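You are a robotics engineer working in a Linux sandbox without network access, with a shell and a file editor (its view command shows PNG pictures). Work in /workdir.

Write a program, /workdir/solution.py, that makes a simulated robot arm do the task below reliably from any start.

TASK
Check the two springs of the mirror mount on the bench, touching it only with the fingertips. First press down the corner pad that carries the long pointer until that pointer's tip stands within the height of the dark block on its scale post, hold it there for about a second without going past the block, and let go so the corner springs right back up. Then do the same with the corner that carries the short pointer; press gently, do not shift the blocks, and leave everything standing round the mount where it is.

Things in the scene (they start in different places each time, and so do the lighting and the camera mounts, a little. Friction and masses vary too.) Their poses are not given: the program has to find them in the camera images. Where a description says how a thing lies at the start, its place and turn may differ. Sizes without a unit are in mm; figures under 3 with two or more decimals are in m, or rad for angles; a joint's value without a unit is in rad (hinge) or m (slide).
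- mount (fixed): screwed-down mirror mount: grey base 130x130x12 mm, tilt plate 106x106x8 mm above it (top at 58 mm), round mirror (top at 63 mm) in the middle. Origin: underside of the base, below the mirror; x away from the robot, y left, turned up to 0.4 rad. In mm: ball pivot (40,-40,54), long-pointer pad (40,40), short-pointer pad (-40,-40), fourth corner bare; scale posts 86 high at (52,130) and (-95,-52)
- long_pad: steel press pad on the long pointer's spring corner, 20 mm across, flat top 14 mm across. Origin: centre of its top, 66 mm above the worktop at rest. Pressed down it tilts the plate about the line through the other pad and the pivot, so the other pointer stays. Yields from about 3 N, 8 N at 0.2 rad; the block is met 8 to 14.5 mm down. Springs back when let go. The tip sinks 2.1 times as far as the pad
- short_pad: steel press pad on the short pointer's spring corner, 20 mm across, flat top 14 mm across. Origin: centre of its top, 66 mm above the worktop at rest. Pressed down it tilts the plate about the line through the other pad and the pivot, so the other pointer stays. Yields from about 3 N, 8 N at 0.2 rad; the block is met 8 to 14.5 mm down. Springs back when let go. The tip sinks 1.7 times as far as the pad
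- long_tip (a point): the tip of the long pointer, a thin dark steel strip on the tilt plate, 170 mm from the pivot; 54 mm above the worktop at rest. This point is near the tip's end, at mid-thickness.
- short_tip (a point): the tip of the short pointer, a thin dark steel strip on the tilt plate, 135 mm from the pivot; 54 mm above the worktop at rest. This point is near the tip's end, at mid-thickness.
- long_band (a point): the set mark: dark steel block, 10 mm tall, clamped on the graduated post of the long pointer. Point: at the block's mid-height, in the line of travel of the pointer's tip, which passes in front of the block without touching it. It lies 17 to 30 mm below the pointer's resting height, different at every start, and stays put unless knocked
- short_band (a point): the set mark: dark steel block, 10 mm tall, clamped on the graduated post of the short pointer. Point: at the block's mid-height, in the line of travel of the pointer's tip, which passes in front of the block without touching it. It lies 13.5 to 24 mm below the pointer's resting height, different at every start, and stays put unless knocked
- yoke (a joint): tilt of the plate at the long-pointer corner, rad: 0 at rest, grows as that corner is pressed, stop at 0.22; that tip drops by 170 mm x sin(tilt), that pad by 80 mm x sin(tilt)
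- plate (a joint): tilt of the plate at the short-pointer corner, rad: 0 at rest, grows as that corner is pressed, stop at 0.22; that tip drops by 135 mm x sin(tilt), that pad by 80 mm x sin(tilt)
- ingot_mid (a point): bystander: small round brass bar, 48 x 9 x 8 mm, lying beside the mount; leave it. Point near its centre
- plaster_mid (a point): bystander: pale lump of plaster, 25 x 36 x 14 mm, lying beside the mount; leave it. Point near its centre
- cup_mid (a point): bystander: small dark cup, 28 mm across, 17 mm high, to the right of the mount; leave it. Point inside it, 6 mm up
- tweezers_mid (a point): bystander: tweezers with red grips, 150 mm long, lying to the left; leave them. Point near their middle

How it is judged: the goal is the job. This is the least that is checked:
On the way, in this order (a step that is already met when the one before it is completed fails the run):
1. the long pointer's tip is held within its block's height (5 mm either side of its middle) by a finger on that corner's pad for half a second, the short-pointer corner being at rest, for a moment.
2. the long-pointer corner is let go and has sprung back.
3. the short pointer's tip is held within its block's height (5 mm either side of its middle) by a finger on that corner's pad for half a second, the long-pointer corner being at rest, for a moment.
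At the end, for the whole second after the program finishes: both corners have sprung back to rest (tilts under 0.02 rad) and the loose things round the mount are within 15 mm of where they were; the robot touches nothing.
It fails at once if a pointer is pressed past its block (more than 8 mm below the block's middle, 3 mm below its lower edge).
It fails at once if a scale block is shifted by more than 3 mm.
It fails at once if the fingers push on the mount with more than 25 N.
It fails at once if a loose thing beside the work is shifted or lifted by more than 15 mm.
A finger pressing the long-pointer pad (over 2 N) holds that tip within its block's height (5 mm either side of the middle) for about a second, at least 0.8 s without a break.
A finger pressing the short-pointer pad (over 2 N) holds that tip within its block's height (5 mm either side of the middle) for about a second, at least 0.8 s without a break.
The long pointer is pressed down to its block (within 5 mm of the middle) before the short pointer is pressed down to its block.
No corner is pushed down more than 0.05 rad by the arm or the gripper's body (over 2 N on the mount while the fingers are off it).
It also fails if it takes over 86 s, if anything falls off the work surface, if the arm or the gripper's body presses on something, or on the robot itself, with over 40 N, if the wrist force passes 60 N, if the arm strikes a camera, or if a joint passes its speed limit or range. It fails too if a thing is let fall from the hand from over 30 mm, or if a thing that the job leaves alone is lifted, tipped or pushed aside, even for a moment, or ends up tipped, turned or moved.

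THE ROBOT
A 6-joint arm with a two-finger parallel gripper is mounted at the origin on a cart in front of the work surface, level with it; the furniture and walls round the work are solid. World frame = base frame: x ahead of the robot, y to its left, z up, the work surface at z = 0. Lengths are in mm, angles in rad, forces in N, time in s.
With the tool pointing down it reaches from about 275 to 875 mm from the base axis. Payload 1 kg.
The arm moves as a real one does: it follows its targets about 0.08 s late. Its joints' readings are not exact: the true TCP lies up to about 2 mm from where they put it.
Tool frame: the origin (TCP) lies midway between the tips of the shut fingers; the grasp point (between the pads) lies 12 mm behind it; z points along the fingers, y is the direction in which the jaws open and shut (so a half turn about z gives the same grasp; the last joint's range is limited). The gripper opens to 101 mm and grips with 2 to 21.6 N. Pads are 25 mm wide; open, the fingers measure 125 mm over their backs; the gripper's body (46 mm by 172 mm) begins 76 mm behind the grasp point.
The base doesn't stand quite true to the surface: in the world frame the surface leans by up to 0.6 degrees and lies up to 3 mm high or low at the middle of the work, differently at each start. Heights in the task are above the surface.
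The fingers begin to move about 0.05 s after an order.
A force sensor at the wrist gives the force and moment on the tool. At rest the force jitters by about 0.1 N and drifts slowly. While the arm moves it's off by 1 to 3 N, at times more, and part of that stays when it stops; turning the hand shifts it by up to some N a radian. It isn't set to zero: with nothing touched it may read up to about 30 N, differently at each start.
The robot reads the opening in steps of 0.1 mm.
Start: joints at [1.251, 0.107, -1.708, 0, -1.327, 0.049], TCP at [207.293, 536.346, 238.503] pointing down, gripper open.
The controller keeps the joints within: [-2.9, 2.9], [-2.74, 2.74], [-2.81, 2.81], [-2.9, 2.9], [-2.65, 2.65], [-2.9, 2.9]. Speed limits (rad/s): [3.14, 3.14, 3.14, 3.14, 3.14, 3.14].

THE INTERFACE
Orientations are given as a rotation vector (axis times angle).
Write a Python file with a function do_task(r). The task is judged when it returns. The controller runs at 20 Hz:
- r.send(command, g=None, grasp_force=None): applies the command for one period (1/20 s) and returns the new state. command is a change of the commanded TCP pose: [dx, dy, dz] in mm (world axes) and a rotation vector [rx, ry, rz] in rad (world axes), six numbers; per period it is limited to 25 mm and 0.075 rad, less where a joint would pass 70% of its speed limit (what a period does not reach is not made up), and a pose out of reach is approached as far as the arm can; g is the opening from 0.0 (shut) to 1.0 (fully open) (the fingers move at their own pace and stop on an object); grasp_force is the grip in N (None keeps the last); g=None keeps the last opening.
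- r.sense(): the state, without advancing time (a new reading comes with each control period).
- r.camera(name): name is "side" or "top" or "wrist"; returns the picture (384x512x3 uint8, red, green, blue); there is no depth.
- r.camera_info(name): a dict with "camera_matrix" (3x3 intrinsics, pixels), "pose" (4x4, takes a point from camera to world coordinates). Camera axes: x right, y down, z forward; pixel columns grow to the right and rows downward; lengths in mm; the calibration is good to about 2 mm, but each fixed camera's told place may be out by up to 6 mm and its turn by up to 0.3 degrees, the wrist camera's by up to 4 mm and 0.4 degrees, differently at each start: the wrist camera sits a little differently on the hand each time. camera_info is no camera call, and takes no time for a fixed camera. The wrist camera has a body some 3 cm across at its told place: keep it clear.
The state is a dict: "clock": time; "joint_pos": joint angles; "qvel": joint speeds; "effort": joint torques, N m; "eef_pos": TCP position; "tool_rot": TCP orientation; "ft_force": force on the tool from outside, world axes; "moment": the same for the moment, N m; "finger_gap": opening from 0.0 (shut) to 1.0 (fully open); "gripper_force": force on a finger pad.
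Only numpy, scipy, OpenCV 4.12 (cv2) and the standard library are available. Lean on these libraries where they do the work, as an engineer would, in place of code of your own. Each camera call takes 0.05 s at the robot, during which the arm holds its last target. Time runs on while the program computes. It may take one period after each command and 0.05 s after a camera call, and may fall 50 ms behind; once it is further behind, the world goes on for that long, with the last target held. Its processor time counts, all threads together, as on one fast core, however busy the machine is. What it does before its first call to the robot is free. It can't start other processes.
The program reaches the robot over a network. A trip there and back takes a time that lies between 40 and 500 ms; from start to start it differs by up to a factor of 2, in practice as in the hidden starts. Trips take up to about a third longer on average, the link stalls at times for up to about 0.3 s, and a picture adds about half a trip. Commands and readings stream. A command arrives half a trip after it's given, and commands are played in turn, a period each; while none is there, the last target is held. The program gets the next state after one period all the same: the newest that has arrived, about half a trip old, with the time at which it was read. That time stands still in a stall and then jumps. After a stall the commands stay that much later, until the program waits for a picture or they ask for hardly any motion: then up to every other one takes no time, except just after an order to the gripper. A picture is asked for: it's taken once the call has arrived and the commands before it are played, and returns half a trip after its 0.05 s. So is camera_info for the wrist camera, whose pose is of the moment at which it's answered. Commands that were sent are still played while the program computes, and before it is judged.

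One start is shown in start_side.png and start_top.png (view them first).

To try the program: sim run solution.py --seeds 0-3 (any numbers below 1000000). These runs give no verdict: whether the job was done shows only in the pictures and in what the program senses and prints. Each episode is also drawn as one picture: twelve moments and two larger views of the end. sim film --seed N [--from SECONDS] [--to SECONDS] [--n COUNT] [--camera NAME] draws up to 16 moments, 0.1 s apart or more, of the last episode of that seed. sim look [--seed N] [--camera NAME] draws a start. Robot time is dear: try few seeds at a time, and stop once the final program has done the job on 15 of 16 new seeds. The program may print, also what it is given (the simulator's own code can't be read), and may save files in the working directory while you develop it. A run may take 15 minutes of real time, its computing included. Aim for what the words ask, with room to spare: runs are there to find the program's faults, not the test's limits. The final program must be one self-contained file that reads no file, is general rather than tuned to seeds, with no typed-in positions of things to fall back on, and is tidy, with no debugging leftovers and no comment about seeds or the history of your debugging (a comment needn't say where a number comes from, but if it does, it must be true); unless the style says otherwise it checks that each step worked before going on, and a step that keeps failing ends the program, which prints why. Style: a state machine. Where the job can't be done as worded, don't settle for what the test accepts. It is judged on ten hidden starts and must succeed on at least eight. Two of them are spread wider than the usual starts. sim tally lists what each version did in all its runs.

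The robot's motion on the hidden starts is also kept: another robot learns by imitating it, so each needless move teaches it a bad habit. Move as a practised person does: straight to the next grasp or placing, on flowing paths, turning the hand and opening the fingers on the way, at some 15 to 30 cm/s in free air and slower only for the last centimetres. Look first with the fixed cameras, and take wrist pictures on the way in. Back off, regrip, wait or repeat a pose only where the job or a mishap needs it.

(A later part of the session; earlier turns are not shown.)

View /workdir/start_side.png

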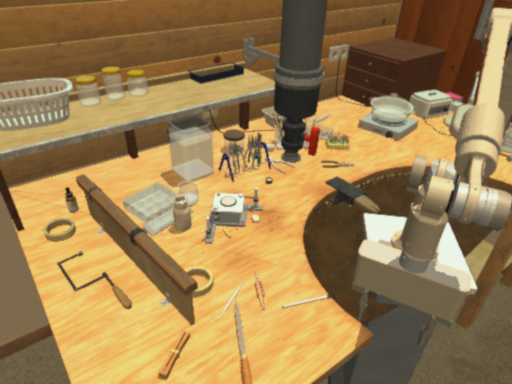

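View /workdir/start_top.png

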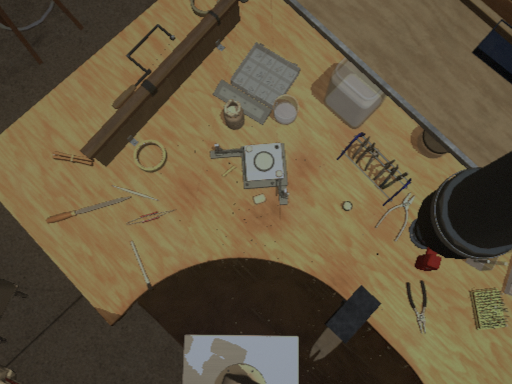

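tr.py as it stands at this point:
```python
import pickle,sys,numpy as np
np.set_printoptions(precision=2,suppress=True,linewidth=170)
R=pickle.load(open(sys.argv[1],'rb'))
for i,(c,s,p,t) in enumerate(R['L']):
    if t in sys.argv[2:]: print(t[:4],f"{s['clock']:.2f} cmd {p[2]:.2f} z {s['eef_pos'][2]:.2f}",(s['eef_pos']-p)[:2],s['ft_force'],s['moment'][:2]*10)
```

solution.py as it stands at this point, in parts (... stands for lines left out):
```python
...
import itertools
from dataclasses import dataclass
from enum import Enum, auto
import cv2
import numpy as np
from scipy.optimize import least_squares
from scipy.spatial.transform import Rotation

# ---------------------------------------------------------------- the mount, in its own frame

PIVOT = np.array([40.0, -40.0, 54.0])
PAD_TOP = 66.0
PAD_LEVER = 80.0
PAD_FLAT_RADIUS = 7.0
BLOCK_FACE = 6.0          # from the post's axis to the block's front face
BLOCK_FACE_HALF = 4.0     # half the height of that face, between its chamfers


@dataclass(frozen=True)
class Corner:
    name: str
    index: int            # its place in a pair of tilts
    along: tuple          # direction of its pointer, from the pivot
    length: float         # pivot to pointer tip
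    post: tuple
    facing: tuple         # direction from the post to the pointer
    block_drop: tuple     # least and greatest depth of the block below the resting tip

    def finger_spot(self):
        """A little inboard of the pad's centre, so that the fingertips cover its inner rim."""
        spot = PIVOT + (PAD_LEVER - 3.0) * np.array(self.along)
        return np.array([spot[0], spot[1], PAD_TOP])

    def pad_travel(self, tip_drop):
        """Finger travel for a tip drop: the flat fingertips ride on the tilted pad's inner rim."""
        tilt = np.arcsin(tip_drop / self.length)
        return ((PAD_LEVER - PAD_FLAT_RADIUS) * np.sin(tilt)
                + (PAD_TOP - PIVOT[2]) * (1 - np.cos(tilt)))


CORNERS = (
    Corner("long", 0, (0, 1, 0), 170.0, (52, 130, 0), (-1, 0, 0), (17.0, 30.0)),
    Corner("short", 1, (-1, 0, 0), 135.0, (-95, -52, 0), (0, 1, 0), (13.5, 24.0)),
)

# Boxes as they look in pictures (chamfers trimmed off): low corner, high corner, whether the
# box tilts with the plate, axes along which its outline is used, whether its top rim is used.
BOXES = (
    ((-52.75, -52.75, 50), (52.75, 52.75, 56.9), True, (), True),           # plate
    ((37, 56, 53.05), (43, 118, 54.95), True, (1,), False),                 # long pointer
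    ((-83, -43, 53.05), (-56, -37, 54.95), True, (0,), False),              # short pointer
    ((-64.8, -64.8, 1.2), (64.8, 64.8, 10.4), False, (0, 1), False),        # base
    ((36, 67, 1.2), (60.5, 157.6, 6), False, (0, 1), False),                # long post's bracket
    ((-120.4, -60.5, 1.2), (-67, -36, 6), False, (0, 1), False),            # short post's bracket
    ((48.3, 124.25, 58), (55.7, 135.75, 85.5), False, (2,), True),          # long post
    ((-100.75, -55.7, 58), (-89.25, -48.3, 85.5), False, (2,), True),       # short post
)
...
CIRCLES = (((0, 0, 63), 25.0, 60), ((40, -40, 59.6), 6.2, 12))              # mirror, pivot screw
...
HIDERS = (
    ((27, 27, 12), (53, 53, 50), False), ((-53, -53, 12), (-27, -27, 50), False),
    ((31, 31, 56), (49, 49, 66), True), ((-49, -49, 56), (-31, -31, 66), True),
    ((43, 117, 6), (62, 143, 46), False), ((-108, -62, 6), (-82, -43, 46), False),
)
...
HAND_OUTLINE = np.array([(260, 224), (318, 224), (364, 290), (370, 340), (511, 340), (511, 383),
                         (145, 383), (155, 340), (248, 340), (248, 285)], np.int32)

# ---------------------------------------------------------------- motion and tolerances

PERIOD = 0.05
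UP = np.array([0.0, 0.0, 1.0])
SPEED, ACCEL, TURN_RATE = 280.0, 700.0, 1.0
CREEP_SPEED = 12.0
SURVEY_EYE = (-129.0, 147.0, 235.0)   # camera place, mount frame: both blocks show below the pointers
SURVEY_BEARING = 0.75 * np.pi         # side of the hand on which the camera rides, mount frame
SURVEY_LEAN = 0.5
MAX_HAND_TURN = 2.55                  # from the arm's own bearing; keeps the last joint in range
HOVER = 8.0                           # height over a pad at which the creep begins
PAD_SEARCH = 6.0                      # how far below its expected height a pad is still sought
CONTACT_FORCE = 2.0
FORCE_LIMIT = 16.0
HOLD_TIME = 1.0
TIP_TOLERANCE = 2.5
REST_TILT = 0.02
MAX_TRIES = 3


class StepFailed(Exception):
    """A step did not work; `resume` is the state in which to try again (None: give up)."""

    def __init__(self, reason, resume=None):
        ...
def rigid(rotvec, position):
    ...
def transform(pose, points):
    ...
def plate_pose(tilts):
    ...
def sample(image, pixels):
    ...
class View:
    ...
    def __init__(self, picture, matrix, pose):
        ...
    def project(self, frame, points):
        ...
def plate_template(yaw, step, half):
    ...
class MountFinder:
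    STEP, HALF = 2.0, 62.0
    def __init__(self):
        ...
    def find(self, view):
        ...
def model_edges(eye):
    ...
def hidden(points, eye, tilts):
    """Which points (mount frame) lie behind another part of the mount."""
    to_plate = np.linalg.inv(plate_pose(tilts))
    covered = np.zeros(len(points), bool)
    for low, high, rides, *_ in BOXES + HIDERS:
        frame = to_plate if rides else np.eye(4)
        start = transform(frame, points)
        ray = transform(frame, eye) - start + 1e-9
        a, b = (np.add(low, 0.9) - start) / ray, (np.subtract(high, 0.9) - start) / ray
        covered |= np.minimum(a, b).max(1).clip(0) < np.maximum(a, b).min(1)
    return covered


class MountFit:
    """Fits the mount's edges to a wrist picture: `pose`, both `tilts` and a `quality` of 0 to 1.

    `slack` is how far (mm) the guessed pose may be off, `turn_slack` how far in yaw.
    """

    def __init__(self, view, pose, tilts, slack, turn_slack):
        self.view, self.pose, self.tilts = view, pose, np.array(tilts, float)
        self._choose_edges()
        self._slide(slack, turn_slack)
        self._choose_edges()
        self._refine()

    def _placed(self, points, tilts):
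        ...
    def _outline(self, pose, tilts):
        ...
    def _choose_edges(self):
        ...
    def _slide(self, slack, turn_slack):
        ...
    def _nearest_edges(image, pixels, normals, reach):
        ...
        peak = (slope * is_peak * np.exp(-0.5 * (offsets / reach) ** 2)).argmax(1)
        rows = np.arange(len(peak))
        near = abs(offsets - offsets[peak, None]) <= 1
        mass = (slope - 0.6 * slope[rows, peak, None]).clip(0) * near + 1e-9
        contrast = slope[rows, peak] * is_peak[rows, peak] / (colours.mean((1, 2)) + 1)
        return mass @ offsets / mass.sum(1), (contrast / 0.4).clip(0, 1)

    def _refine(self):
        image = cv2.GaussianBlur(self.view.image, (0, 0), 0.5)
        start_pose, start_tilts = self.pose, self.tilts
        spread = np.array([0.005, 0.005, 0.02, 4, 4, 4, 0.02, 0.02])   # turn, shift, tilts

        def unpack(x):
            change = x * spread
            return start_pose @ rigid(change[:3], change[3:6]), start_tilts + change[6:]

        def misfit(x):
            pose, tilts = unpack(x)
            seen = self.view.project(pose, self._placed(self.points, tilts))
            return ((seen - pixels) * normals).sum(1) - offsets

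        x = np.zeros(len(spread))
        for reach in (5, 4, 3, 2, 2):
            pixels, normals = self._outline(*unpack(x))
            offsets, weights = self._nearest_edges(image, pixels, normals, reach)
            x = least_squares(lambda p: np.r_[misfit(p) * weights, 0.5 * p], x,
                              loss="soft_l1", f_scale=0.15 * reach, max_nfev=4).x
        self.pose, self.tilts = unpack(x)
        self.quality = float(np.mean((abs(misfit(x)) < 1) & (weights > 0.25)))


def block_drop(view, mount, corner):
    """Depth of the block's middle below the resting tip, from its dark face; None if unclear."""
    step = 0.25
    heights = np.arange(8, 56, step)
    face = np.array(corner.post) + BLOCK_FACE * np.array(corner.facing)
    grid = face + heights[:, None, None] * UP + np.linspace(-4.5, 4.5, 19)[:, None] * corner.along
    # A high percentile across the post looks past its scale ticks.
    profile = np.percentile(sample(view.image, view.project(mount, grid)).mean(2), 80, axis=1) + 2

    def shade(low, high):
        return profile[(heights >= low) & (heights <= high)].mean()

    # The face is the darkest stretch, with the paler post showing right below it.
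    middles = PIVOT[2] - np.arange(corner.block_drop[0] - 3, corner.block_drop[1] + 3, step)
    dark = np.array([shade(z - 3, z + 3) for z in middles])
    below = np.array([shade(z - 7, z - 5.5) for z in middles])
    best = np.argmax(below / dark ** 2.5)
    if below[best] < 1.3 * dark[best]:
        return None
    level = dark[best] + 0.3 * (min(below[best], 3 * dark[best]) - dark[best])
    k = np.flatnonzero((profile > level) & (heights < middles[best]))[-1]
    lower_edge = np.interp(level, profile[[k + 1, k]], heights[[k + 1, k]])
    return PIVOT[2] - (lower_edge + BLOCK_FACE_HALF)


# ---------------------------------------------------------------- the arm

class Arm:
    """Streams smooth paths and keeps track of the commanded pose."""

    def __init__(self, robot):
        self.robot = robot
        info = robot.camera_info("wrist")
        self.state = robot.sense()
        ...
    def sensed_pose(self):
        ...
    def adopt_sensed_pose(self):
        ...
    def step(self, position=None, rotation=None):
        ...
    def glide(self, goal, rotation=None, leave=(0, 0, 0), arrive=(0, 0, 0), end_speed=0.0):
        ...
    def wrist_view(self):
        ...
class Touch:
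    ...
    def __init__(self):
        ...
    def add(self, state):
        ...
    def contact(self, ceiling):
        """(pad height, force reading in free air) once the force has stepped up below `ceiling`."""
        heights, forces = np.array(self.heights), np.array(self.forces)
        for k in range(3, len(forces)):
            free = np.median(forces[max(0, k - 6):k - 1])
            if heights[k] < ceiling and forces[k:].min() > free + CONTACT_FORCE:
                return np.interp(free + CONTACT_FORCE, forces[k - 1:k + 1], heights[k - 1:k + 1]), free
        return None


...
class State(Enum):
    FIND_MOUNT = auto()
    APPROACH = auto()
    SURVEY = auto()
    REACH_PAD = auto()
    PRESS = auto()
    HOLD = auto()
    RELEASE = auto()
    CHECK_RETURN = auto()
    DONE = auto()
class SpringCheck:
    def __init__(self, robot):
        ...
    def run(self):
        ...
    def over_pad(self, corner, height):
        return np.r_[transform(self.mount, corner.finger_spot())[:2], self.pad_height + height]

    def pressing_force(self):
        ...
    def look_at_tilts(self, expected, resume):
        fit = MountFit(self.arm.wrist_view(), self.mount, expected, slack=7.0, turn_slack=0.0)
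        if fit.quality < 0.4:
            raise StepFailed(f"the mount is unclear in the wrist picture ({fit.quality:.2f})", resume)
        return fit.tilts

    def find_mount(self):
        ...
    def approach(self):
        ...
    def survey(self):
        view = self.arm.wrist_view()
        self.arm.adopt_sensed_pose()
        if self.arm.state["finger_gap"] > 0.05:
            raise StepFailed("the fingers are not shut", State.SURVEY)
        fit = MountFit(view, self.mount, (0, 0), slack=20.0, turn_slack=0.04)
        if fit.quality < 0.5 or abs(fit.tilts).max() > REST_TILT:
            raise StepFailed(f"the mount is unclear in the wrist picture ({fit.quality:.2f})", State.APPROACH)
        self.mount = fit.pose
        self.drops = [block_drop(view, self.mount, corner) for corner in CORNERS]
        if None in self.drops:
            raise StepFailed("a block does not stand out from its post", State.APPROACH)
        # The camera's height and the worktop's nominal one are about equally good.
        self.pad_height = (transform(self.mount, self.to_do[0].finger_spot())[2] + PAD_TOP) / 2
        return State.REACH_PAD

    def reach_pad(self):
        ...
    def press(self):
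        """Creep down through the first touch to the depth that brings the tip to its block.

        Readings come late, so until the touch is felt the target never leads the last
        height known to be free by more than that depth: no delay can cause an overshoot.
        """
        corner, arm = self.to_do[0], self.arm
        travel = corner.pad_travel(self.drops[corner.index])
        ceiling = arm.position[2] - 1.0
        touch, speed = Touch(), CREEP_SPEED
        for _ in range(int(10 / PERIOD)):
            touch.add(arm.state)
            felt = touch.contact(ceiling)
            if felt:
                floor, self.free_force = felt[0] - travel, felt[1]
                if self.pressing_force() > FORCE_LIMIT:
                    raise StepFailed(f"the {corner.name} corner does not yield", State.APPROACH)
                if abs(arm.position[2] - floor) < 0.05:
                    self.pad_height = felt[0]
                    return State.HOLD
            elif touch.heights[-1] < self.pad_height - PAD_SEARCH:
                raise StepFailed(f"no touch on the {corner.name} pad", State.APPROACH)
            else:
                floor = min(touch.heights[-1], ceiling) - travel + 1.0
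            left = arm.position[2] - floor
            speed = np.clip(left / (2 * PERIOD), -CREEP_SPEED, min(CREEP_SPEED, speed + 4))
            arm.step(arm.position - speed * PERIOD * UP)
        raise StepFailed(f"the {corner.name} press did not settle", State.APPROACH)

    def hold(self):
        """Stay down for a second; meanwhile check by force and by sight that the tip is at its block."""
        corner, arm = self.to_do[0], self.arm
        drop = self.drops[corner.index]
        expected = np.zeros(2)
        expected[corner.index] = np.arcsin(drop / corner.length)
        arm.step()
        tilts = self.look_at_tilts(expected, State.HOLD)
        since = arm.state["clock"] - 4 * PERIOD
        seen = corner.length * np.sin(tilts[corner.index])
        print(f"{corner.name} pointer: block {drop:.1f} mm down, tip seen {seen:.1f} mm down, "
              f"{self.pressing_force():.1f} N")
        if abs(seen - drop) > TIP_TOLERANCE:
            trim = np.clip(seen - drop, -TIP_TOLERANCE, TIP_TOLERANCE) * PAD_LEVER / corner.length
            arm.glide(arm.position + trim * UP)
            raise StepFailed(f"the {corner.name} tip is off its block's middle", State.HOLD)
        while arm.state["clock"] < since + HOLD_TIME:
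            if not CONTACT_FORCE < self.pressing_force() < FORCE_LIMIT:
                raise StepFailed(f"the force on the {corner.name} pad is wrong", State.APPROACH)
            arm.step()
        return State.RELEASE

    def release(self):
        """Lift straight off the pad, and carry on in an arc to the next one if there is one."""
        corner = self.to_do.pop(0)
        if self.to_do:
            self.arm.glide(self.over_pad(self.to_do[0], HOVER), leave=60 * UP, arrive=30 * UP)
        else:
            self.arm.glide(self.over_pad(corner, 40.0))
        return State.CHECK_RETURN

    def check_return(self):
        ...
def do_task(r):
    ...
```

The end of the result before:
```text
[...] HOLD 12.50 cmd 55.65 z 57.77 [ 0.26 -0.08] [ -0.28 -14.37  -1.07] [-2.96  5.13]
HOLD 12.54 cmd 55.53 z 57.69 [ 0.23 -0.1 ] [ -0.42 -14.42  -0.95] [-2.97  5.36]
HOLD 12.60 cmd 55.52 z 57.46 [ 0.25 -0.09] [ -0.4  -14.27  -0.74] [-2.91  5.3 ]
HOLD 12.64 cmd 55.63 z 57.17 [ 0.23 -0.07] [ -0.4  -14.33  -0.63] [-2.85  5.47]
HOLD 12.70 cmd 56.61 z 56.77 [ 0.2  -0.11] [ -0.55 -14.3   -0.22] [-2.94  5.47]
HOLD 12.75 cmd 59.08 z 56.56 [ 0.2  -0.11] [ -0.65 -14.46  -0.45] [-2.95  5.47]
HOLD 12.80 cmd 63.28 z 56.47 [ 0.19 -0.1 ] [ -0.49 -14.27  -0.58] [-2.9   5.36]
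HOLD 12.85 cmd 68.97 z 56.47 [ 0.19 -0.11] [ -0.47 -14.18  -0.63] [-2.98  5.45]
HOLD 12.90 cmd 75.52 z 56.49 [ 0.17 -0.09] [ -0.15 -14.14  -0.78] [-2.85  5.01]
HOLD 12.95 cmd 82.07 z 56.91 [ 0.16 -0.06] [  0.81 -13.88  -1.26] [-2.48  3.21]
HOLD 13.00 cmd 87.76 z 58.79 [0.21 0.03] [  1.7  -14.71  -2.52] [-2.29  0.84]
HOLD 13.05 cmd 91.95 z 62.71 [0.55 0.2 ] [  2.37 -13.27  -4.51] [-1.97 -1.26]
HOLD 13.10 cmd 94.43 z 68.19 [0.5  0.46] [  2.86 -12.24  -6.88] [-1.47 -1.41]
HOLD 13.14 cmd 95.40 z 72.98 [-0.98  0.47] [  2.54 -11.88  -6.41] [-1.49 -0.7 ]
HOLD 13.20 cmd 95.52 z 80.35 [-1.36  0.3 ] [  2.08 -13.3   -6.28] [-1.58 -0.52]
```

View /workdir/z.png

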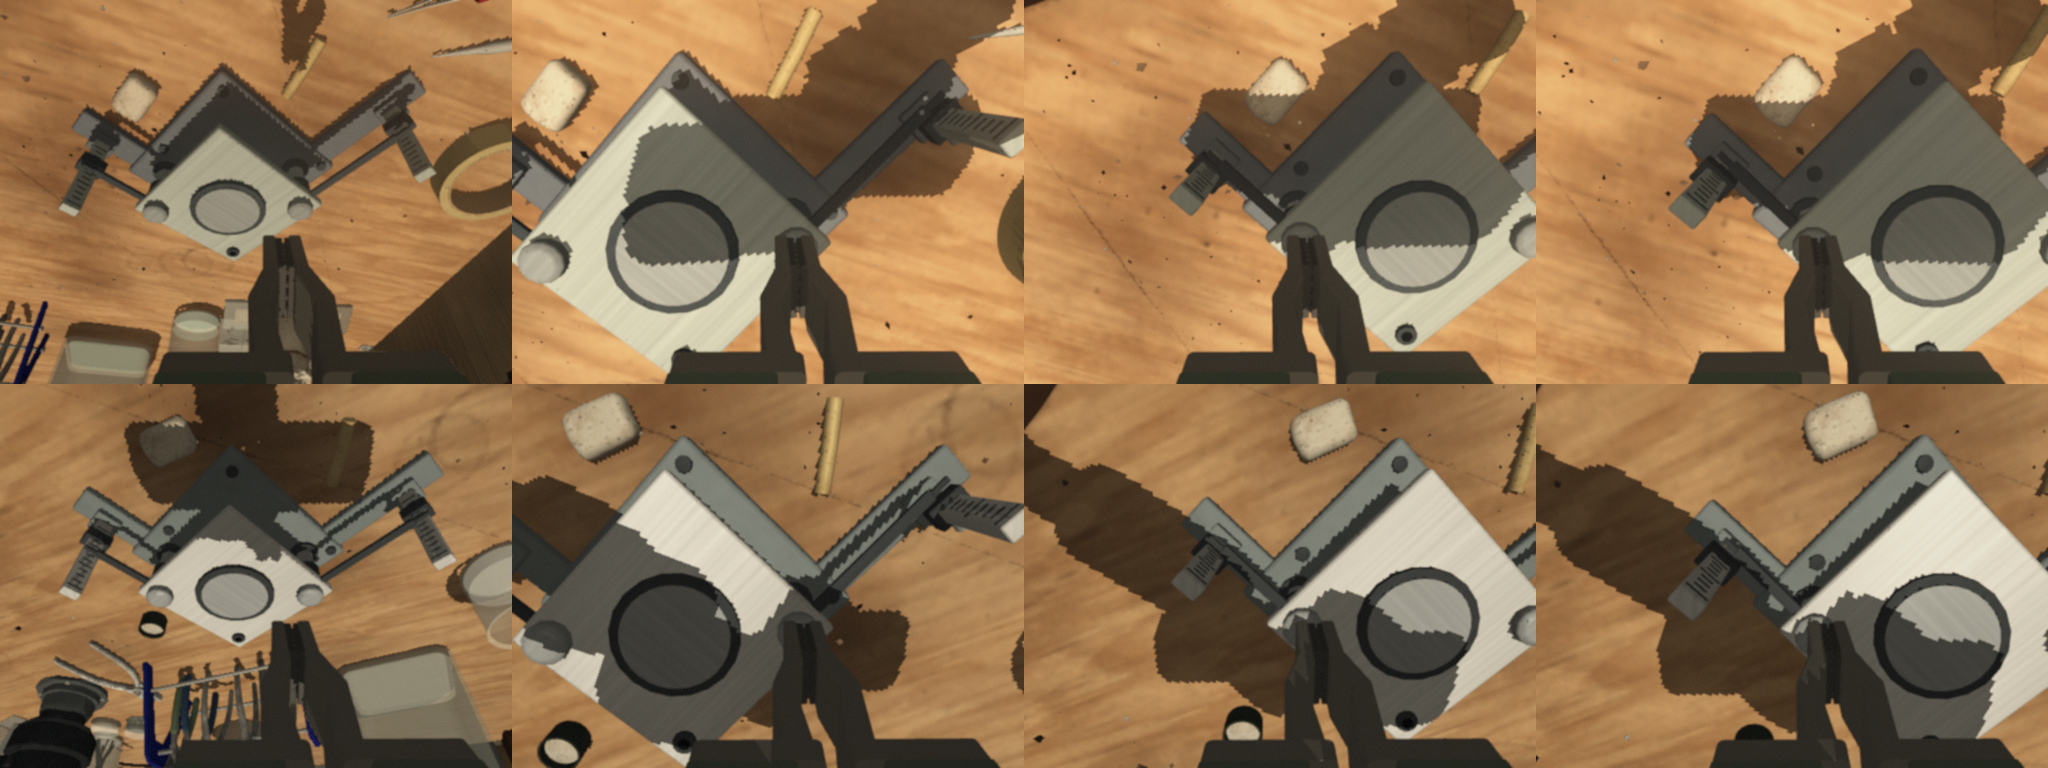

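```bash
cd /workdir; python3 tr.py d/run_566_-185.pkl APPROACH | sed -n '1,16p;60,90p'; python3 tr.py d/run_566_-185.pkl PRESS HOLD | awk 'NR%2==0'| cut -c1-75; python3 -c "
import pickle,numpy as np
np.set_printoptions(precision=2,suppress=True)
for f in ('d/run_554_71.pkl','d/run_566_-185.pkl'):
  R=pickle.load(open(f,'rb'));c=np.array([207.293, 536.346, 238.503])+np.cumsum([l[0][:3] for l in R['L']],0)
  print(c[0]-R['L'][0][2],c[-1]-R['L'][-1][2])
"
```

```text
APPR 0.53 cmd 230.54 z 230.67 [0.05 0.1 ] [  7.95  15.66 -27.3 ] [ 3.78 -4.77]
APPR 0.57 cmd 230.54 z 230.64 [-0.23  0.5 ] [  7.77  15.77 -27.2 ] [ 3.83 -4.83]
APPR 0.62 cmd 230.54 z 230.86 [-0.78  1.77] [  7.8   15.74 -27.02] [ 3.88 -4.84]
APPR 0.68 cmd 230.54 z 230.96 [-1.96  3.99] [  7.96  15.73 -26.68] [ 3.82 -4.85]
APPR 0.72 cmd 230.52 z 230.81 [-3.94  7.36] [  7.82  15.46 -26.94] [ 3.86 -4.72]
APPR 0.78 cmd 230.48 z 230.66 [-6.67 12.15] [  7.87  15.74 -26.92] [ 3.84 -4.85]
APPR 0.82 cmd 230.40 z 230.76 [-10.11  18.46] [  7.66  15.83 -26.98] [ 4.05 -4.75]
APPR 0.88 cmd 230.26 z 231.34 [-13.93  25.89] [  7.67  15.88 -27.39] [ 4.07 -4.61]
APPR 0.93 cmd 230.03 z 232.55 [-17.6   34.16] [  7.59  15.78 -27.88] [ 4.12 -4.53]
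APPR 0.97 cmd 229.70 z 234.49 [-20.94  43.05] [  6.89  16.23 -27.35] [ 4.48 -4.59]
APPR 1.02 cmd 229.26 z 236.40 [-24.23  51.03] [  9.05  17.25 -26.59] [ 4.54 -4.63]
APPR 1.07 cmd 228.72 z 237.52 [-27.17  57.6 ] [  7.55  17.59 -26.35] [ 4.45 -4.45]
APPR 1.12 cmd 228.08 z 237.75 [-29.53  62.49] [  7.59  17.29 -26.84] [ 4.58 -4.68]
APPR 1.18 cmd 227.35 z 237.54 [-31.31  65.68] [  7.79  15.62 -26.74] [ 4.54 -4.53]
APPR 1.23 cmd 226.55 z 237.29 [-32.41  67.71] [  8.13  16.55 -27.13] [ 4.56 -4.59]
APPR 1.27 cmd 225.68 z 237.06 [-32.89  68.8 ] [  6.87  16.19 -26.92] [ 4.8  -4.68]
APPR 3.48 cmd 145.36 z 164.61 [-28.65  59.29] [  6.93  16.03 -28.4 ] [11.47 -2.58]
APPR 3.52 cmd 144.00 z 162.08 [-25.72  53.79] [  7.93  15.49 -28.62] [11.55 -2.44]
APPR 3.57 cmd 142.94 z 159.99 [-23.26  49.05] [  7.17  13.5  -27.88] [11.39 -2.27]
APPR 3.62 cmd 142.19 z 157.25 [-18.42  40.  ] [  6.23  14.63 -29.52] [11.55 -2.35]
APPR 3.67 cmd 141.72 z 155.46 [-15.31  34.1 ] [  6.53  14.93 -28.13] [11.49 -2.28]
APPR 3.73 cmd 141.46 z 153.19 [-10.76  25.47] [  6.01  14.92 -27.61] [11.63 -2.21]
APPR 3.77 cmd 141.37 z 151.66 [-7.21 19.08] [  7.29  14.28 -27.15] [11.51 -2.09]
APPR 3.83 cmd 141.36 z 150.54 [-3.96 13.91] [  8.31  14.7  -27.52] [11.77 -2.13]
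PRES 5.47 cmd 74.97 z 76.06 [-1.25 -2.21] [  6.79  15.3  -27.13] [ 5.54 -4.
PRES 5.58 cmd 73.77 z 74.26 [-0.89 -1.2 ] [  6.58  15.63 -26.86] [ 5.66 -4.
PRES 5.67 cmd 72.57 z 75.15 [ 0.15 -0.56] [  7.07  15.81 -26.42] [ 5.64 -4.
PRES 5.78 cmd 71.37 z 74.48 [ 0.22 -0.71] [  6.69  15.3  -26.87] [ 5.44 -4.
PRES 5.88 cmd 70.17 z 74.42 [ 1.28 -0.63] [  7.22  15.5  -26.51] [ 5.51 -5.
PRES 5.97 cmd 68.97 z 73.54 [ 1.36 -0.77] [  7.13  15.3  -26.4 ] [ 5.47 -4.
PRES 6.08 cmd 67.77 z 71.32 [ 0.52 -0.39] [  6.73  16.25 -26.78] [ 5.57 -4.
PRES 6.17 cmd 66.57 z 69.75 [ 0.3  -0.42] [  6.63  15.7  -26.57] [ 5.51 -4.
PRES 6.28 cmd 65.37 z 68.51 [ 0.32 -0.36] [  6.56  15.7  -26.92] [ 5.46 -4.
PRES 6.38 cmd 64.17 z 67.17 [ 0.18 -0.39] [  7.05  15.76 -26.67] [ 5.59 -4.
PRES 6.47 cmd 62.97 z 67.00 [ 0.36 -0.43] [  6.1   16.11 -25.05] [ 6.2  -3.
PRES 6.58 cmd 61.77 z 66.65 [ 0.55 -0.45] [  5.41  16.14 -23.31] [ 6.61 -2.
PRES 6.67 cmd 60.57 z 65.35 [ 0.67 -0.31] [  5.57  16.44 -22.56] [ 7.09 -1.
PRES 6.78 cmd 59.37 z 63.81 [ 0.75 -0.15] [  5.32  16.63 -22.45] [ 7.52 -1.
PRES 6.88 cmd 58.65 z 62.48 [ 0.85 -0.01] [  5.49  16.97 -21.53] [ 8.02 -1.
PRES 6.97 cmd 58.47 z 61.11 [0.91 0.06] [  5.39  17.2  -21.17] [ 8.34 -1.91
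HOLD 7.07 cmd 58.44 z 60.08 [0.94 0.14] [  5.26  17.22 -21.04] [ 8.51 -1.94
HOLD 7.55 cmd 58.34 z 59.53 [0.99 0.17] [  5.33  17.42 -20.94] [ 8.72 -1.6 
HOLD 7.65 cmd 57.85 z 59.51 [0.98 0.18] [  5.35  17.36 -20.97] [ 8.66 -1.76
HOLD 7.75 cmd 57.37 z 59.52 [1.   0.12] [  5.27  17.44 -21.05] [ 8.75 -1.68
HOLD 7.85 cmd 57.26 z 59.37 [1.   0.16] [  5.37  17.45 -20.81] [ 8.85 -1.37
HOLD 8.28 cmd 57.26 z 58.57 [1.04 0.18] [  5.32  17.44 -20.72] [ 8.84 -1.57
HOLD 8.38 cmd 57.26 z 58.53 [1.01 0.23] [  5.29  17.49 -20.64] [ 8.76 -1.45
HOLD 8.48 cmd 57.26 z 58.53 [1.03 0.19] [  5.34  17.43 -20.6 ] [ 8.89 -1.49
HOLD 8.58 cmd 57.26 z 58.52 [1.02 0.21] [  5.34  17.53 -20.64] [ 8.79 -1.57
HOLD 8.68 cmd 57.26 z 58.53 [1.03 0.2 ] [  5.3   17.43 -20.68] [ 8.75 -1.58
HOLD 8.78 cmd 57.26 z 58.53 [1.02 0.18] [  5.4   17.49 -20.67] [ 8.8  -1.45
HOLD 8.88 cmd 57.26 z 58.53 [1.02 0.19] [  5.33  17.36 -20.73] [ 8.89 -1.5 
HOLD 8.98 cmd 57.26 z 58.54 [1.01 0.2 ] [  5.28  17.39 -20.58] [ 8.75 -1.52
PRES 10.61 cmd 74.30 z 74.45 [-0.18 -0.24] [  6.75  15.69 -26.91] [ 5.51 -4
PRES 10.71 cmd 73.10 z 74.56 [-0.01 -0.34] [  6.93  15.65 -26.63] [ 5.57 -4
PRES 10.81 cmd 71.90 z 74.48 [-0.08 -0.33] [  6.68  15.59 -26.61] [ 5.63 -4
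PRES 10.91 cmd 70.70 z 73.84 [ 0.32 -0.41] [  7.25  15.61 -26.69] [ 5.59 -4
PRES 11.00 cmd 69.50 z 72.70 [ 0.32 -0.45] [  6.89  15.7  -27.14] [ 5.56 -4
PRES 11.11 cmd 68.30 z 71.81 [ 0.85 -0.65] [  6.72  15.42 -27.04] [ 5.48 -4
PRES 11.21 cmd 67.10 z 70.69 [ 0.94 -0.66] [  6.52  16.08 -27.19] [ 5.48 -4
PRES 11.31 cmd 65.90 z 69.12 [ 0.51 -0.54] [  6.44  15.28 -26.85] [ 5.39 -4
PRES 11.41 cmd 64.70 z 67.74 [ 0.31 -0.43] [  6.8   15.29 -27.27] [ 5.51 -4
PRES 11.51 cmd 63.50 z 67.01 [ 0.26 -0.45] [  6.26  15.93 -25.63] [ 6.17 -3
PRES 11.61 cmd 62.30 z 66.63 [ 0.22 -0.47] [  5.29  16.27 -23.36] [ 6.9  -1
PRES 11.71 cmd 61.10 z 65.58 [ 0.12 -0.4 ] [  4.87  16.38 -22.47] [ 7.21 -0
PRES 11.81 cmd 59.90 z 63.92 [-0.02 -0.35] [  4.69  16.47 -22.14] [ 7.32 -0
PRES 11.91 cmd 58.70 z 62.47 [-0.17 -0.32] [  4.94  16.64 -21.53] [7.55 0.0
PRES 12.01 cmd 57.50 z 61.02 [-0.26 -0.25] [  4.41  16.53 -21.77] [7.58 0.3
PRES 12.11 cmd 56.30 z 59.87 [-0.34 -0.24] [  4.32  16.77 -21.05] [7.79 0.7
PRES 12.21 cmd 55.14 z 58.79 [-0.39 -0.21] [  4.03  16.71 -20.59] [7.94 1.0
PRES 12.31 cmd 54.72 z 57.73 [-0.42 -0.19] [  3.82  17.13 -20.38] [8.1  1.4
PRES 12.40 cmd 54.62 z 56.76 [-0.46 -0.2 ] [  3.24  17.38 -20.23] [8.21 1.7
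HOLD 12.85 cmd 54.60 z 55.54 [-0.45 -0.2 ] [  3.65  17.31 -19.8 ] [8.3  1.7
HOLD 12.95 cmd 54.23 z 55.54 [-0.45 -0.17] [  3.65  17.29 -19.86] [8.25 1.7
HOLD 13.05 cmd 53.52 z 55.49 [-0.49 -0.18] [  3.72  17.27 -19.81] [8.24 1.8
HOLD 13.15 cmd 53.15 z 55.49 [-0.46 -0.19] [  3.77  17.24 -19.78] [8.43 1.9
HOLD 13.25 cmd 53.14 z 55.06 [-0.45 -0.19] [  3.58  17.32 -19.59] [8.31 2.1
HOLD 13.68 cmd 53.14 z 54.19 [-0.48 -0.19] [  3.36  17.32 -19.44] [8.32 2.1
HOLD 13.78 cmd 53.14 z 54.19 [-0.48 -0.19] [  3.3   17.32 -19.42] [8.39 2.2
HOLD 13.88 cmd 53.14 z 54.23 [-0.44 -0.18] [  3.33  17.22 -19.56] [8.39 2.2
HOLD 13.98 cmd 53.14 z 54.20 [-0.47 -0.19] [  3.29  17.26 -19.39] [8.26 2.2
HOLD 14.07 cmd 53.14 z 54.21 [-0.46 -0.17] [  3.32  17.27 -19.47] [8.43 2.1
HOLD 14.18 cmd 53.14 z 54.22 [-0.45 -0.17] [  3.32  17.27 -19.46] [8.42 2.2
HOLD 14.28 cmd 53.14 z 54.20 [-0.47 -0.19] [  3.24  17.29 -19.48] [8.37 2.2
HOLD 14.38 cmd 53.14 z 54.21 [-0.47 -0.2 ] [  3.26  17.23 -19.53] [8.4  2.2
[ 3.13  6.38 13.89] [0.74 0.22 0.19]
[2.84 5.85 7.96] [ 0.11 -0.32 -0.25]
```

```bash
cd /workdir; python3 - <<'E'
s=open('solution.py').read()
def rep(a,b):
    global s
    assert s.count(a)==1,a
    s=s.replace(a,b)
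rep('PAD_FLAT_RADIUS = 7.0\n','SPRING_PRELOAD, SPRING_RATE = 3.0, 25.0   # force on a pad: N, and N per rad of tilt\n')
a=s.index("    def finger_spot");b=s.index("CORNERS = (")
s=s[:a]+'''    def pad(self):
        return PIVOT + PAD_LEVER * np.array(self.along) + (0, 0, PAD_TOP - PIVOT[2])

    def tilt(self, tip_drop):
        return np.arcsin(tip_drop / self.length)

    def pad_drop(self, tip_drop):
        return tip_drop * PAD_LEVER / self.length


'''+s[b:]
s=s.replace("finger_spot()","pad()")
rep("SPEED, ACCEL, TURN_RATE = 280.0, 700.0, 1.0\nCREEP_SPEED = 12.0","SPEED, ACCEL, TURN_RATE = 280.0, 600.0, 1.0\nCREEP_SPEED = 14.0\nARM_GIVE = 0.24                       # mm by which the fingertips fall short of their target, per N")
rep("HOVER = 8.0 ","HOVER = 9.0 ")
rep("TIP_TOLERANCE = 2.5\nREST_TILT = 0.02","TIP_TOLERANCE = 2.5\nREST_TILT = 0.03                      # a corner seen within this of level counts as at rest")
rep('''        for k in range(3, len(forces)):
            free = np.median(forces[max(0, k - 6):k - 1])
            if heights[k] < ceiling and forces[k:].min() > free + CONTACT_FORCE:
                return np.interp(free + CONTACT_FORCE, forces[k - 1:k + 1], heights[k - 1:k + 1]), free
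        return None
''','''        for k in np.flatnonzero(heights < ceiling):
            before = forces[:k][heights[:k] > heights[k] + 1.0][-8:]
            if len(before) == 0:
                continue
            free = np.median(before)
            if forces[k:].min() > free + CONTACT_FORCE:
                return np.interp(free + CONTACT_FORCE, forces[k - 1:k + 1], heights[k - 1:k + 1]), free
        return None
''')
rep('''        travel = corner.pad_travel(self.drops[corner.index])
''','''        drop = self.drops[corner.index]
        travel = corner.pad_drop(drop) + ARM_GIVE * (SPRING_PRELOAD + SPRING_RATE * corner.tilt(drop))
''')
rep("np.arcsin(drop / corner.length)","corner.tilt(drop)")
rep("trim = np.clip(seen - drop, -TIP_TOLERANCE, TIP_TOLERANCE) * PAD_LEVER / corner.length","trim = corner.pad_drop(np.clip(seen - drop, -TIP_TOLERANCE, TIP_TOLERANCE))")
rep('''        corner = self.to_do.pop(0)
''','''        corner = self.to_do.pop(0)
        self.failures = dict.fromkeys(State, 0)
''')
open('solution.py','w').write(s)
E
cat solution.py wrap.txt > dev.py; sim run dev.py --seeds 1-4
```

```text
seed 1: ran (14.39 s, 0.25 s of it while the program computed)
  peaks (forces smoothed over 0.04 s; joint_speed as a share of its limit): {'wrist_N': 7.62, 'joint_speed': 0.33}
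  printed:
    [0.08 FIND_MOUNT] [0.08 APPROACH] [3.03 SURVEY] fit [553.9  71.2   1.2] [-0.002 -0.005] 0.86
    [3.33 REACH_PAD] [4.61 PRESS] [6.46 HOLD] fit [5.544e+02 7.000e+01 2.000e-01] [0.135 0.005] 0.94
    long pointer: block 23.1 mm down, tip seen 23.0 mm down, 6.6 N
    [7.60 RELEASE] [8.84 CHECK_RETURN] fit [554.9  70.3   1. ] [0.011 0.004] 0.91
    [9.15 PRESS] [10.71 HOLD] fit [5.547e+02 6.980e+01 1.000e-01] [0.003 0.114] 0.89
    short pointer: block 14.7 mm down, tip seen 15.4 mm down, 6.3 N
    [11.90 RELEASE] [12.64 CHECK_RETURN] fit [553.4  69.2  -0.6] [-0.001 -0.003] 0.89
    Both springs checked.
    d/run_553_71.pkl pad 65.04999173466926 j6 -2.6061722185956047
seed 2: ran (15.34 s, 0.26 s of it while the program computed)
  peaks (forces smoothed over 0.04 s; joint_speed as a share of its limit): {'wrist_N': 9.17, 'joint_speed': 0.31}
  printed:
    [0.08 FIND_MOUNT] [0.08 APPROACH] [3.35 SURVEY] fit [578.3  19.1   1.1] [-0.     0.007] 0.88
    [3.66 REACH_PAD] [4.91 PRESS] [6.81 HOLD] fit [577.2  18.7  -0.9] [0.137 0.009] 0.88
    long pointer: block 25.6 mm down, tip seen 23.2 mm down, 6.9 N
    [7.97 RELEASE] [9.22 CHECK_RETURN] fit [577.5  18.3  -0.8] [ 0.005 -0.003] 0.96
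    [9.53 PRESS] [11.58 HOLD] fit [ 5.775e+02  1.760e+01 -4.000e-01] [0.    0.193] 0.92
    short pointer: block 26.1 mm down, tip seen 25.9 mm down, 8.4 N
    [12.79 RELEASE] [13.59 CHECK_RETURN] fit [576.4  17.   -1.5] [-0.012 -0.006] 0.92
    Both springs checked.
    d/run_578_19.pkl pad 64.89354992470714 j6 -1.9643417598148456
seed 3: ran (16.34 s, 0.21 s of it while the program computed)
  peaks (forces smoothed over 0.04 s; joint_speed as a share of its limit): {'wrist_N': 8.42, 'joint_speed': 0.29}
  printed:
    [0.12 FIND_MOUNT] [0.12 APPROACH] [3.77 SURVEY] fit [ 489.5 -121.3   -1.8] [-0.     0.001] 0.91
    [4.22 REACH_PAD] [5.47 PRESS] [7.58 HOLD] fit [ 490.3 -121.9   -1.3] [0.169 0.004] 0.84
    long pointer: block 29.4 mm down, tip seen 28.6 mm down, 7.5 N
    [8.93 RELEASE] [10.17 CHECK_RETURN] fit [ 490.9 -123.2   -1.8] [-0.004  0.005] 0.85
    [10.62 PRESS] [12.37 HOLD] fit [ 490.4 -122.5   -1.4] [0.004 0.135] 0.87
    short pointer: block 16.8 mm down, tip seen 18.1 mm down, 6.8 N
    [13.68 RELEASE] [14.42 CHECK_RETURN] fit [ 489.7 -123.9   -3.1] [-0.017  0.005] 0.74
    Both springs checked.
    d/run_489_-121.pkl pad 61.82598947228486 j6 -2.582759063921464
seed 4: ran (15.42 s, 0.18 s of it while the program computed)
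  peaks (forces smoothed over 0.04 s; joint_speed as a share of its limit): {'wrist_N': 8.91, 'joint_speed': 0.31}
  printed:
    [0.13 FIND_MOUNT] [0.13 APPROACH] [3.40 SURVEY] fit [5.805e+02 2.930e+01 2.000e-01] [-0.002  0.001] 0.93
    [3.81 REACH_PAD] [5.05 PRESS] [6.60 HOLD] fit [579.   30.1  -1.1] [0.12 0.  ] 0.94
    long pointer: block 21.6 mm down, tip seen 20.4 mm down, 6.7 N
    [7.90 RELEASE] [9.16 CHECK_RETURN] fit [578.8  29.9  -1.4] [ 0.002 -0.   ] 0.92
    [9.56 PRESS] [11.46 HOLD] fit [579.   29.8  -1. ] [0.    0.178] 0.9
    short pointer: block 24.3 mm down, tip seen 23.9 mm down, 7.9 N
    [12.75 RELEASE] [13.55 CHECK_RETURN] fit [577.8  29.3  -1.4] [-0.003 -0.001] 0.96
    Both springs checked.
    d/run_580_29.pkl pad 68.16784207300825 j6 -1.943597265849522
seed 1 drawn, picture: /workdir/pics/film_12_1.png
seed 2 drawn, picture: /workdir/pics/film_12_2.png
seed 3 drawn, picture: /workdir/pics/film_12_3.png
seed 4 drawn, picture: /workdir/pics/film_12_4.png
4 run
```

```bash
cd /workdir; cat > blk.py <<'E'
import pickle,glob,sys,numpy as np,cv2,os
from solution import *
np.set_printoptions(precision=3,suppress=True,linewidth=190)
fs=sorted(glob.glob('d/run*'),key=os.path.getmtime); fs=fs[-int(sys.argv[1]):];I=[]
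for f in fs:
    R=pickle.load(open(f,'rb'));n,im,s,M,t=R['P'][1]
    v=View(im,R['K'],rigid(s['tool_rot'],s['eef_pos'])@R['H']);F=MountFit(v,M,(0,0),20,.04);col=[];ds=[]
    for c in CORNERS:
        d=block_drop(v,F.pose,c);ds.append(d)
        z=np.arange(56,12,-.125);u=np.arange(-14,14,.125)
        g=np.array(c.post)+6*np.array(c.facing)+z[:,None,None]*UP+u[:,None]*c.along
        a=cv2.remap(v.image,v.project(F.pose,g).astype(np.float32),None,cv2.INTER_CUBIC)
        a=(255*np.clip(a/160,0,1)**.6).astype(np.uint8)[:,:,::-1].copy()
        if d:
          for h in(54-d-4,54-d+4): a[int((56-h)*8),:60]=(0,255,0);a[int((56-h)*8),-60:]=(0,255,0)
          cv2.putText(a,f'{d:.1f}',(2,20),0,.7,(255,0,0),2)
        col.append(a)
        if len(sys.argv)>2 and sys.argv[2] in f: print(np.percentile(sample(v.image,v.project(F.pose,g[::8,76:149:4])).mean(2),80,axis=1)[::-1].round().astype(int))
    print(f,np.array(ds,float),F.tilts,round(F.quality,2));I.append(np.vstack(col))
while len(I)>8 and len(I)%8: I.append(0*I[0])
cv2.imwrite('z.png',np.vstack([np.hstack(I[k:k+8]) for k in range(0,len(I),8)]))
E
python3 blk.py 6 578_19
```

View /workdir/z.png

```text
d/run_554_71.pkl [23.396 14.727] [-0.002 -0.005] 0.86
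d/run_566_-185.pkl [19.596 22.512] [-0.001  0.001] 0.9
d/run_553_71.pkl [23.134 14.742] [-0.002 -0.005] 0.86
[123 118 106  88  70  63  62  62  62  60  54  42  30  26  25  26  26  26  28  33  46  56  61  67  69  66  63  63  72  75  66  48  35  40  51  58  62  69  76  77  69  64  68  76]
[124 124 124 122 120 119 119 116 106  83  55  41  37  29  23  22  21  22  22  22  22  24  26  30  41  53  59  61  62  57  46  45  48  40  27  25  25  35  50  56  56  60  62  62]
d/run_578_19.pkl [25.613 26.074] [-0.     0.007] 0.88
d/run_580_29.pkl [21.577 24.344] [-0.002  0.001] 0.93
d/run_489_-121.pkl [29.423 16.809] [-0.     0.001] 0.91
```

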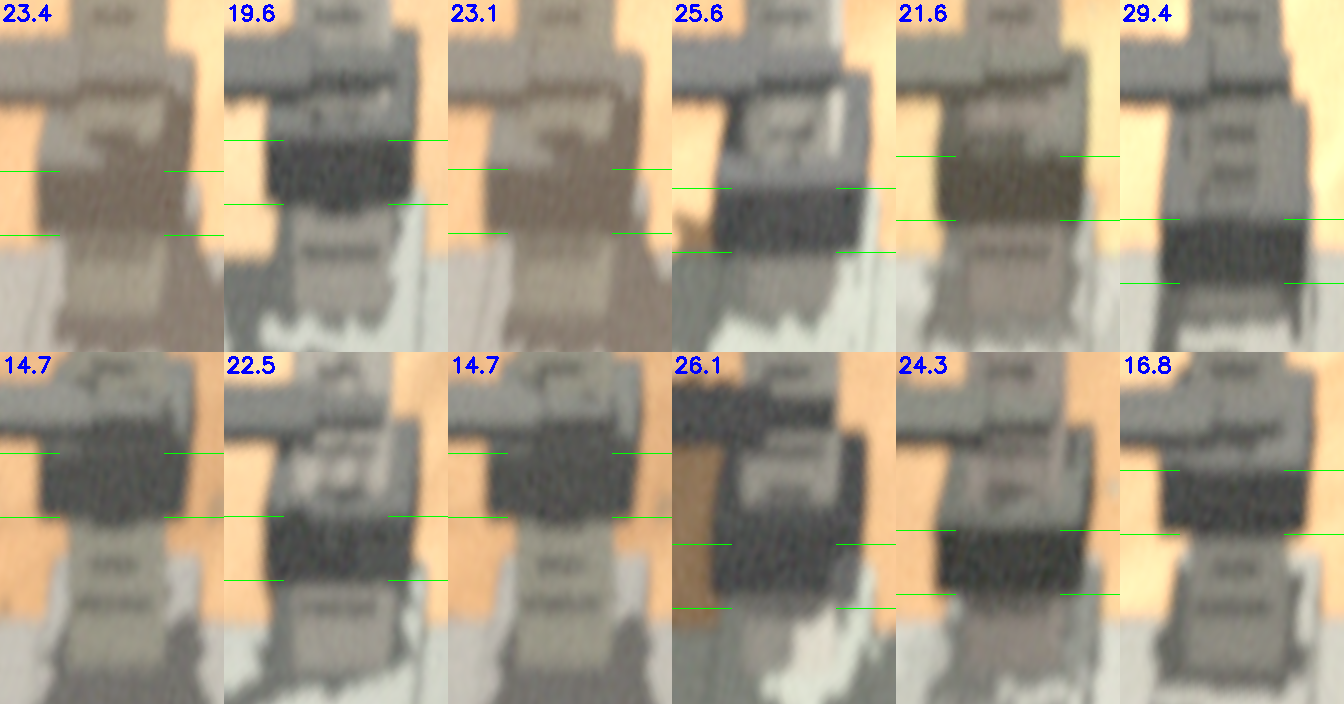

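```bash
cd /workdir; python3 - <<'E'
s=open('solution.py').read()
def rep(a,b):
    global s
    assert s.count(a)==1,a
    s=s.replace(a,b)
a=s.index("def block_drop");b=s.index("# ---------------------------------------------------------------- the arm")
s=s[:a]+'''def block_drop(view, mount, corner):
    """Depth of the block's middle below the resting tip; None if the block does not stand out.

    Every possible height is scored by the block's lower front edge, by its upper rear edge
    where that shows beside the post, and by the darkness of its face. Contrasts are capped,
    so that the harsh edge of a shadow counts no more than a true edge.
    """
    drops = np.arange(corner.block_drop[0] - 2, corner.block_drop[1] + 2, 0.1)
    middles = corner.post + (PIVOT[2] - drops)[:, None, None] * UP
    shade = np.log(view.image.mean(2) + 3)

    def strip(forward, height, across):
        points = middles + forward * np.array(corner.facing) + height * UP + across[:, None] * corner.along
        return sample(shade, view.project(mount, points))

    def edge(forward, height, across):
        outward = np.sign(height)
        contrast = strip(forward, height + outward, across) - strip(forward, height - outward, across)
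        return np.tanh(contrast.clip(0) / 0.6).mean(1)

    face = np.linspace(-7.5, 7.5, 21)
    lower = edge(BLOCK_FACE, -BLOCK_FACE_HALF, face)
    rear = edge(-BLOCK_FACE, BLOCK_FACE_HALF, np.linspace(5, 7.5, 5))
    dark = np.mean([strip(BLOCK_FACE, height, face) for height in (-2.5, -1.5, 0, 1.5, 2.5)], axis=(0, 2))
    best = np.argmax(lower + 0.5 * rear - 0.6 * dark)
    return float(np.clip(drops[best], *corner.block_drop)) if lower[best] > 0.3 else None


'''+s[b:]
rep("    def __init__(self, view, pose, tilts, slack, turn_slack):","    def __init__(self, view, pose, tilts, slack, turn_slack, tilt_slack):")
rep("self._refine()","self._refine(tilt_slack)")
rep("def _refine(self):","def _refine(self, tilt_slack):")
rep("4, 4, 4, 0.02, 0.02])","4, 4, 4, tilt_slack, tilt_slack])")
rep("`slack` is how far (mm) the guessed pose may be off, `turn_slack` how far in yaw.","The slacks say how far the guesses may be off in place, in yaw and in tilt.")
rep("slack=7.0, turn_slack=0.0)","slack=7.0, turn_slack=0.0, tilt_slack=0.02)")
rep("slack=20.0, turn_slack=0.04)","slack=20.0, turn_slack=0.04, tilt_slack=0.0)")
rep(" or abs(fit.tilts).max() > REST_TILT:\n            raise StepFailed(f\"the mount",":\n            raise StepFailed(f\"the mount")
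open('solution.py','w').write(s)
E
sed -i 's/20,.04)/20,.04,0)/' blk.py
sed 's/return float(np.clip(drops\[best\], \*corner.block_drop)) if.*/sc=lower+.5*rear-.6*dark; near=abs(drops-drops[best])<2.5; print(f"   best {drops[best]:.1f} low {drops[np.argmax(lower*near)]:.1f} rear {drops[np.argmax(rear*near)]:.1f} | {lower[best]:.2f} {rear[best]:.2f} margin {sc[best]-sc[~near].max():.2f}"); return drops[best]/' solution.py > sdbg.py; sed 's/from solution/from sdbg/' blk.py > blk2.py; python3 blk2.py 6
cat > tl.py <<'E'
import pickle,glob,sys,numpy as np,cv2,os
from solution import *
np.set_printoptions(precision=3,suppress=True,linewidth=190)
rng=np.random.default_rng(0)
for f in sorted(glob.glob('d/run*'),key=os.path.getmtime)[-int(sys.argv[1]):]:
    R=pickle.load(open(f,'rb'));print(f)
    for (n,im,s,M,t),Fo in list(zip(R['P'][1:],R['F']))[1:]:
        v=View(im,R['K'],rigid(s['tool_rot'],s['eef_pos'])@R['H'])
        t0=Fo[1]*(Fo[1]>.05);o=[];F0=MountFit(v,M,t0,7,0,.02)
        for k in range(8):
            F=MountFit(v,M@rigid(rng.normal(0,.002,3),rng.normal(0,1.2,3)),t0+rng.normal(0,.015,2)*(t0>0),7,0,.02);o.append(np.r_[F.tilts,F.quality])
        o=np.array(o);print(t[:5],F0.tilts,o.min(0),o.max(0),Rotation.from_matrix((np.linalg.inv(M)@F0.pose)[:3,:3]).as_rotvec(),len(F0.points))
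E
python3 tl.py 4
```

```text
   best 22.9 low 23.2 rear 22.4 | 0.36 0.49 margin 0.33
   best 15.3 low 15.7 rear 14.0 | 0.73 0.20 margin 0.71
d/run_554_71.pkl [22.9 15.3] [0. 0.] 0.85
   best 19.8 low 20.1 rear 18.6 | 0.74 0.35 margin 0.72
   best 22.4 low 22.8 rear 21.9 | 0.73 0.44 margin 0.96
d/run_566_-185.pkl [19.8 22.4] [0. 0.] 0.9
   best 22.9 low 23.3 rear 22.3 | 0.38 0.49 margin 0.39
   best 15.4 low 15.7 rear 14.4 | 0.76 0.20 margin 0.74
d/run_553_71.pkl [22.9 15.4] [0. 0.] 0.86
   best 25.2 low 25.8 rear 24.4 | 0.67 0.47 margin 0.68
   best 23.7 low 24.0 rear 23.3 | 0.60 0.62 margin 0.71
d/run_578_19.pkl [25.2 23.7] [0. 0.] 0.89
   best 22.0 low 22.2 rear 21.2 | 0.69 0.54 margin 0.85
   best 23.7 low 24.1 rear 23.0 | 0.70 0.61 margin 1.05
d/run_580_29.pkl [22.  23.7] [0. 0.] 0.92
   best 29.8 low 29.9 rear 28.5 | 0.67 0.17 margin 0.69
   best 16.5 low 16.8 rear 16.2 | 0.82 0.53 margin 1.13
d/run_489_-121.pkl [29.8 16.5] [0. 0.] 0.91
d/run_553_71.pkl
HOLD [0.135 0.005] [0.135 0.005 0.934] [0.135 0.006 0.941] [-0.008 -0.002 -0.004] 394
CHECK [0.011 0.004] [0.01  0.004 0.905] [0.012 0.005 0.914] [ 0.004 -0.004 -0.001] 340
HOLD [0.003 0.115] [0.002 0.115 0.892] [0.003 0.115 0.902] [-0.008 -0.005 -0.003] 290
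CHECK [-0.001 -0.003] [-0.002 -0.003  0.865] [-0.001 -0.002  0.883] [-0.011 -0.001 -0.006] 376
d/run_578_19.pkl
HOLD [0.137 0.009] [0.135 0.008 0.877] [0.138 0.009 0.891] [ 0.002  0.003 -0.002] 396
CHECK [ 0.005 -0.003] [ 0.004 -0.003  0.953] [ 0.005 -0.002  0.962] [0.009 0.001 0.   ] 339
HOLD [0.    0.194] [-0.     0.193  0.919] [0.    0.194 0.938] [-0.004  0.003 -0.004] 271
CHECK [-0.012 -0.006] [-0.012 -0.006  0.917] [-0.011 -0.005  0.928] [-0.014  0.    -0.005] 374
d/run_580_29.pkl
HOLD [0.12 0.  ] [ 0.12  -0.     0.934] [0.121 0.001 0.943] [ 0.001 -0.     0.001] 405
CHECK [ 0.002 -0.   ] [ 0.002 -0.001  0.911] [ 0.002 -0.     0.928] [0.001 0.    0.   ] 306
HOLD [0.    0.178] [0.    0.178 0.899] [0.001 0.178 0.922] [-0.003  0.001 -0.001] 285
CHECK [-0.003 -0.001] [-0.003 -0.001  0.953] [-0.003 -0.     0.959] [-0.007  0.002 -0.002] 386
d/run_489_-121.pkl
HOLD [0.169 0.004] [0.168 0.003 0.829] [0.169 0.004 0.85 ] [-0.001 -0.003  0.001] 385
CHECK [-0.004  0.005] [-0.005  0.005  0.843] [-0.003  0.005  0.849] [-0.01  -0.002 -0.004] 350
HOLD [0.003 0.135] [0.003 0.134 0.858] [0.004 0.135 0.873] [-0.004 -0.001 -0.002] 290
CHECK [-0.017  0.005] [-0.016  0.005  0.73 ] [0.003 0.009 0.877] [-0.026  0.001 -0.012] 381
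```

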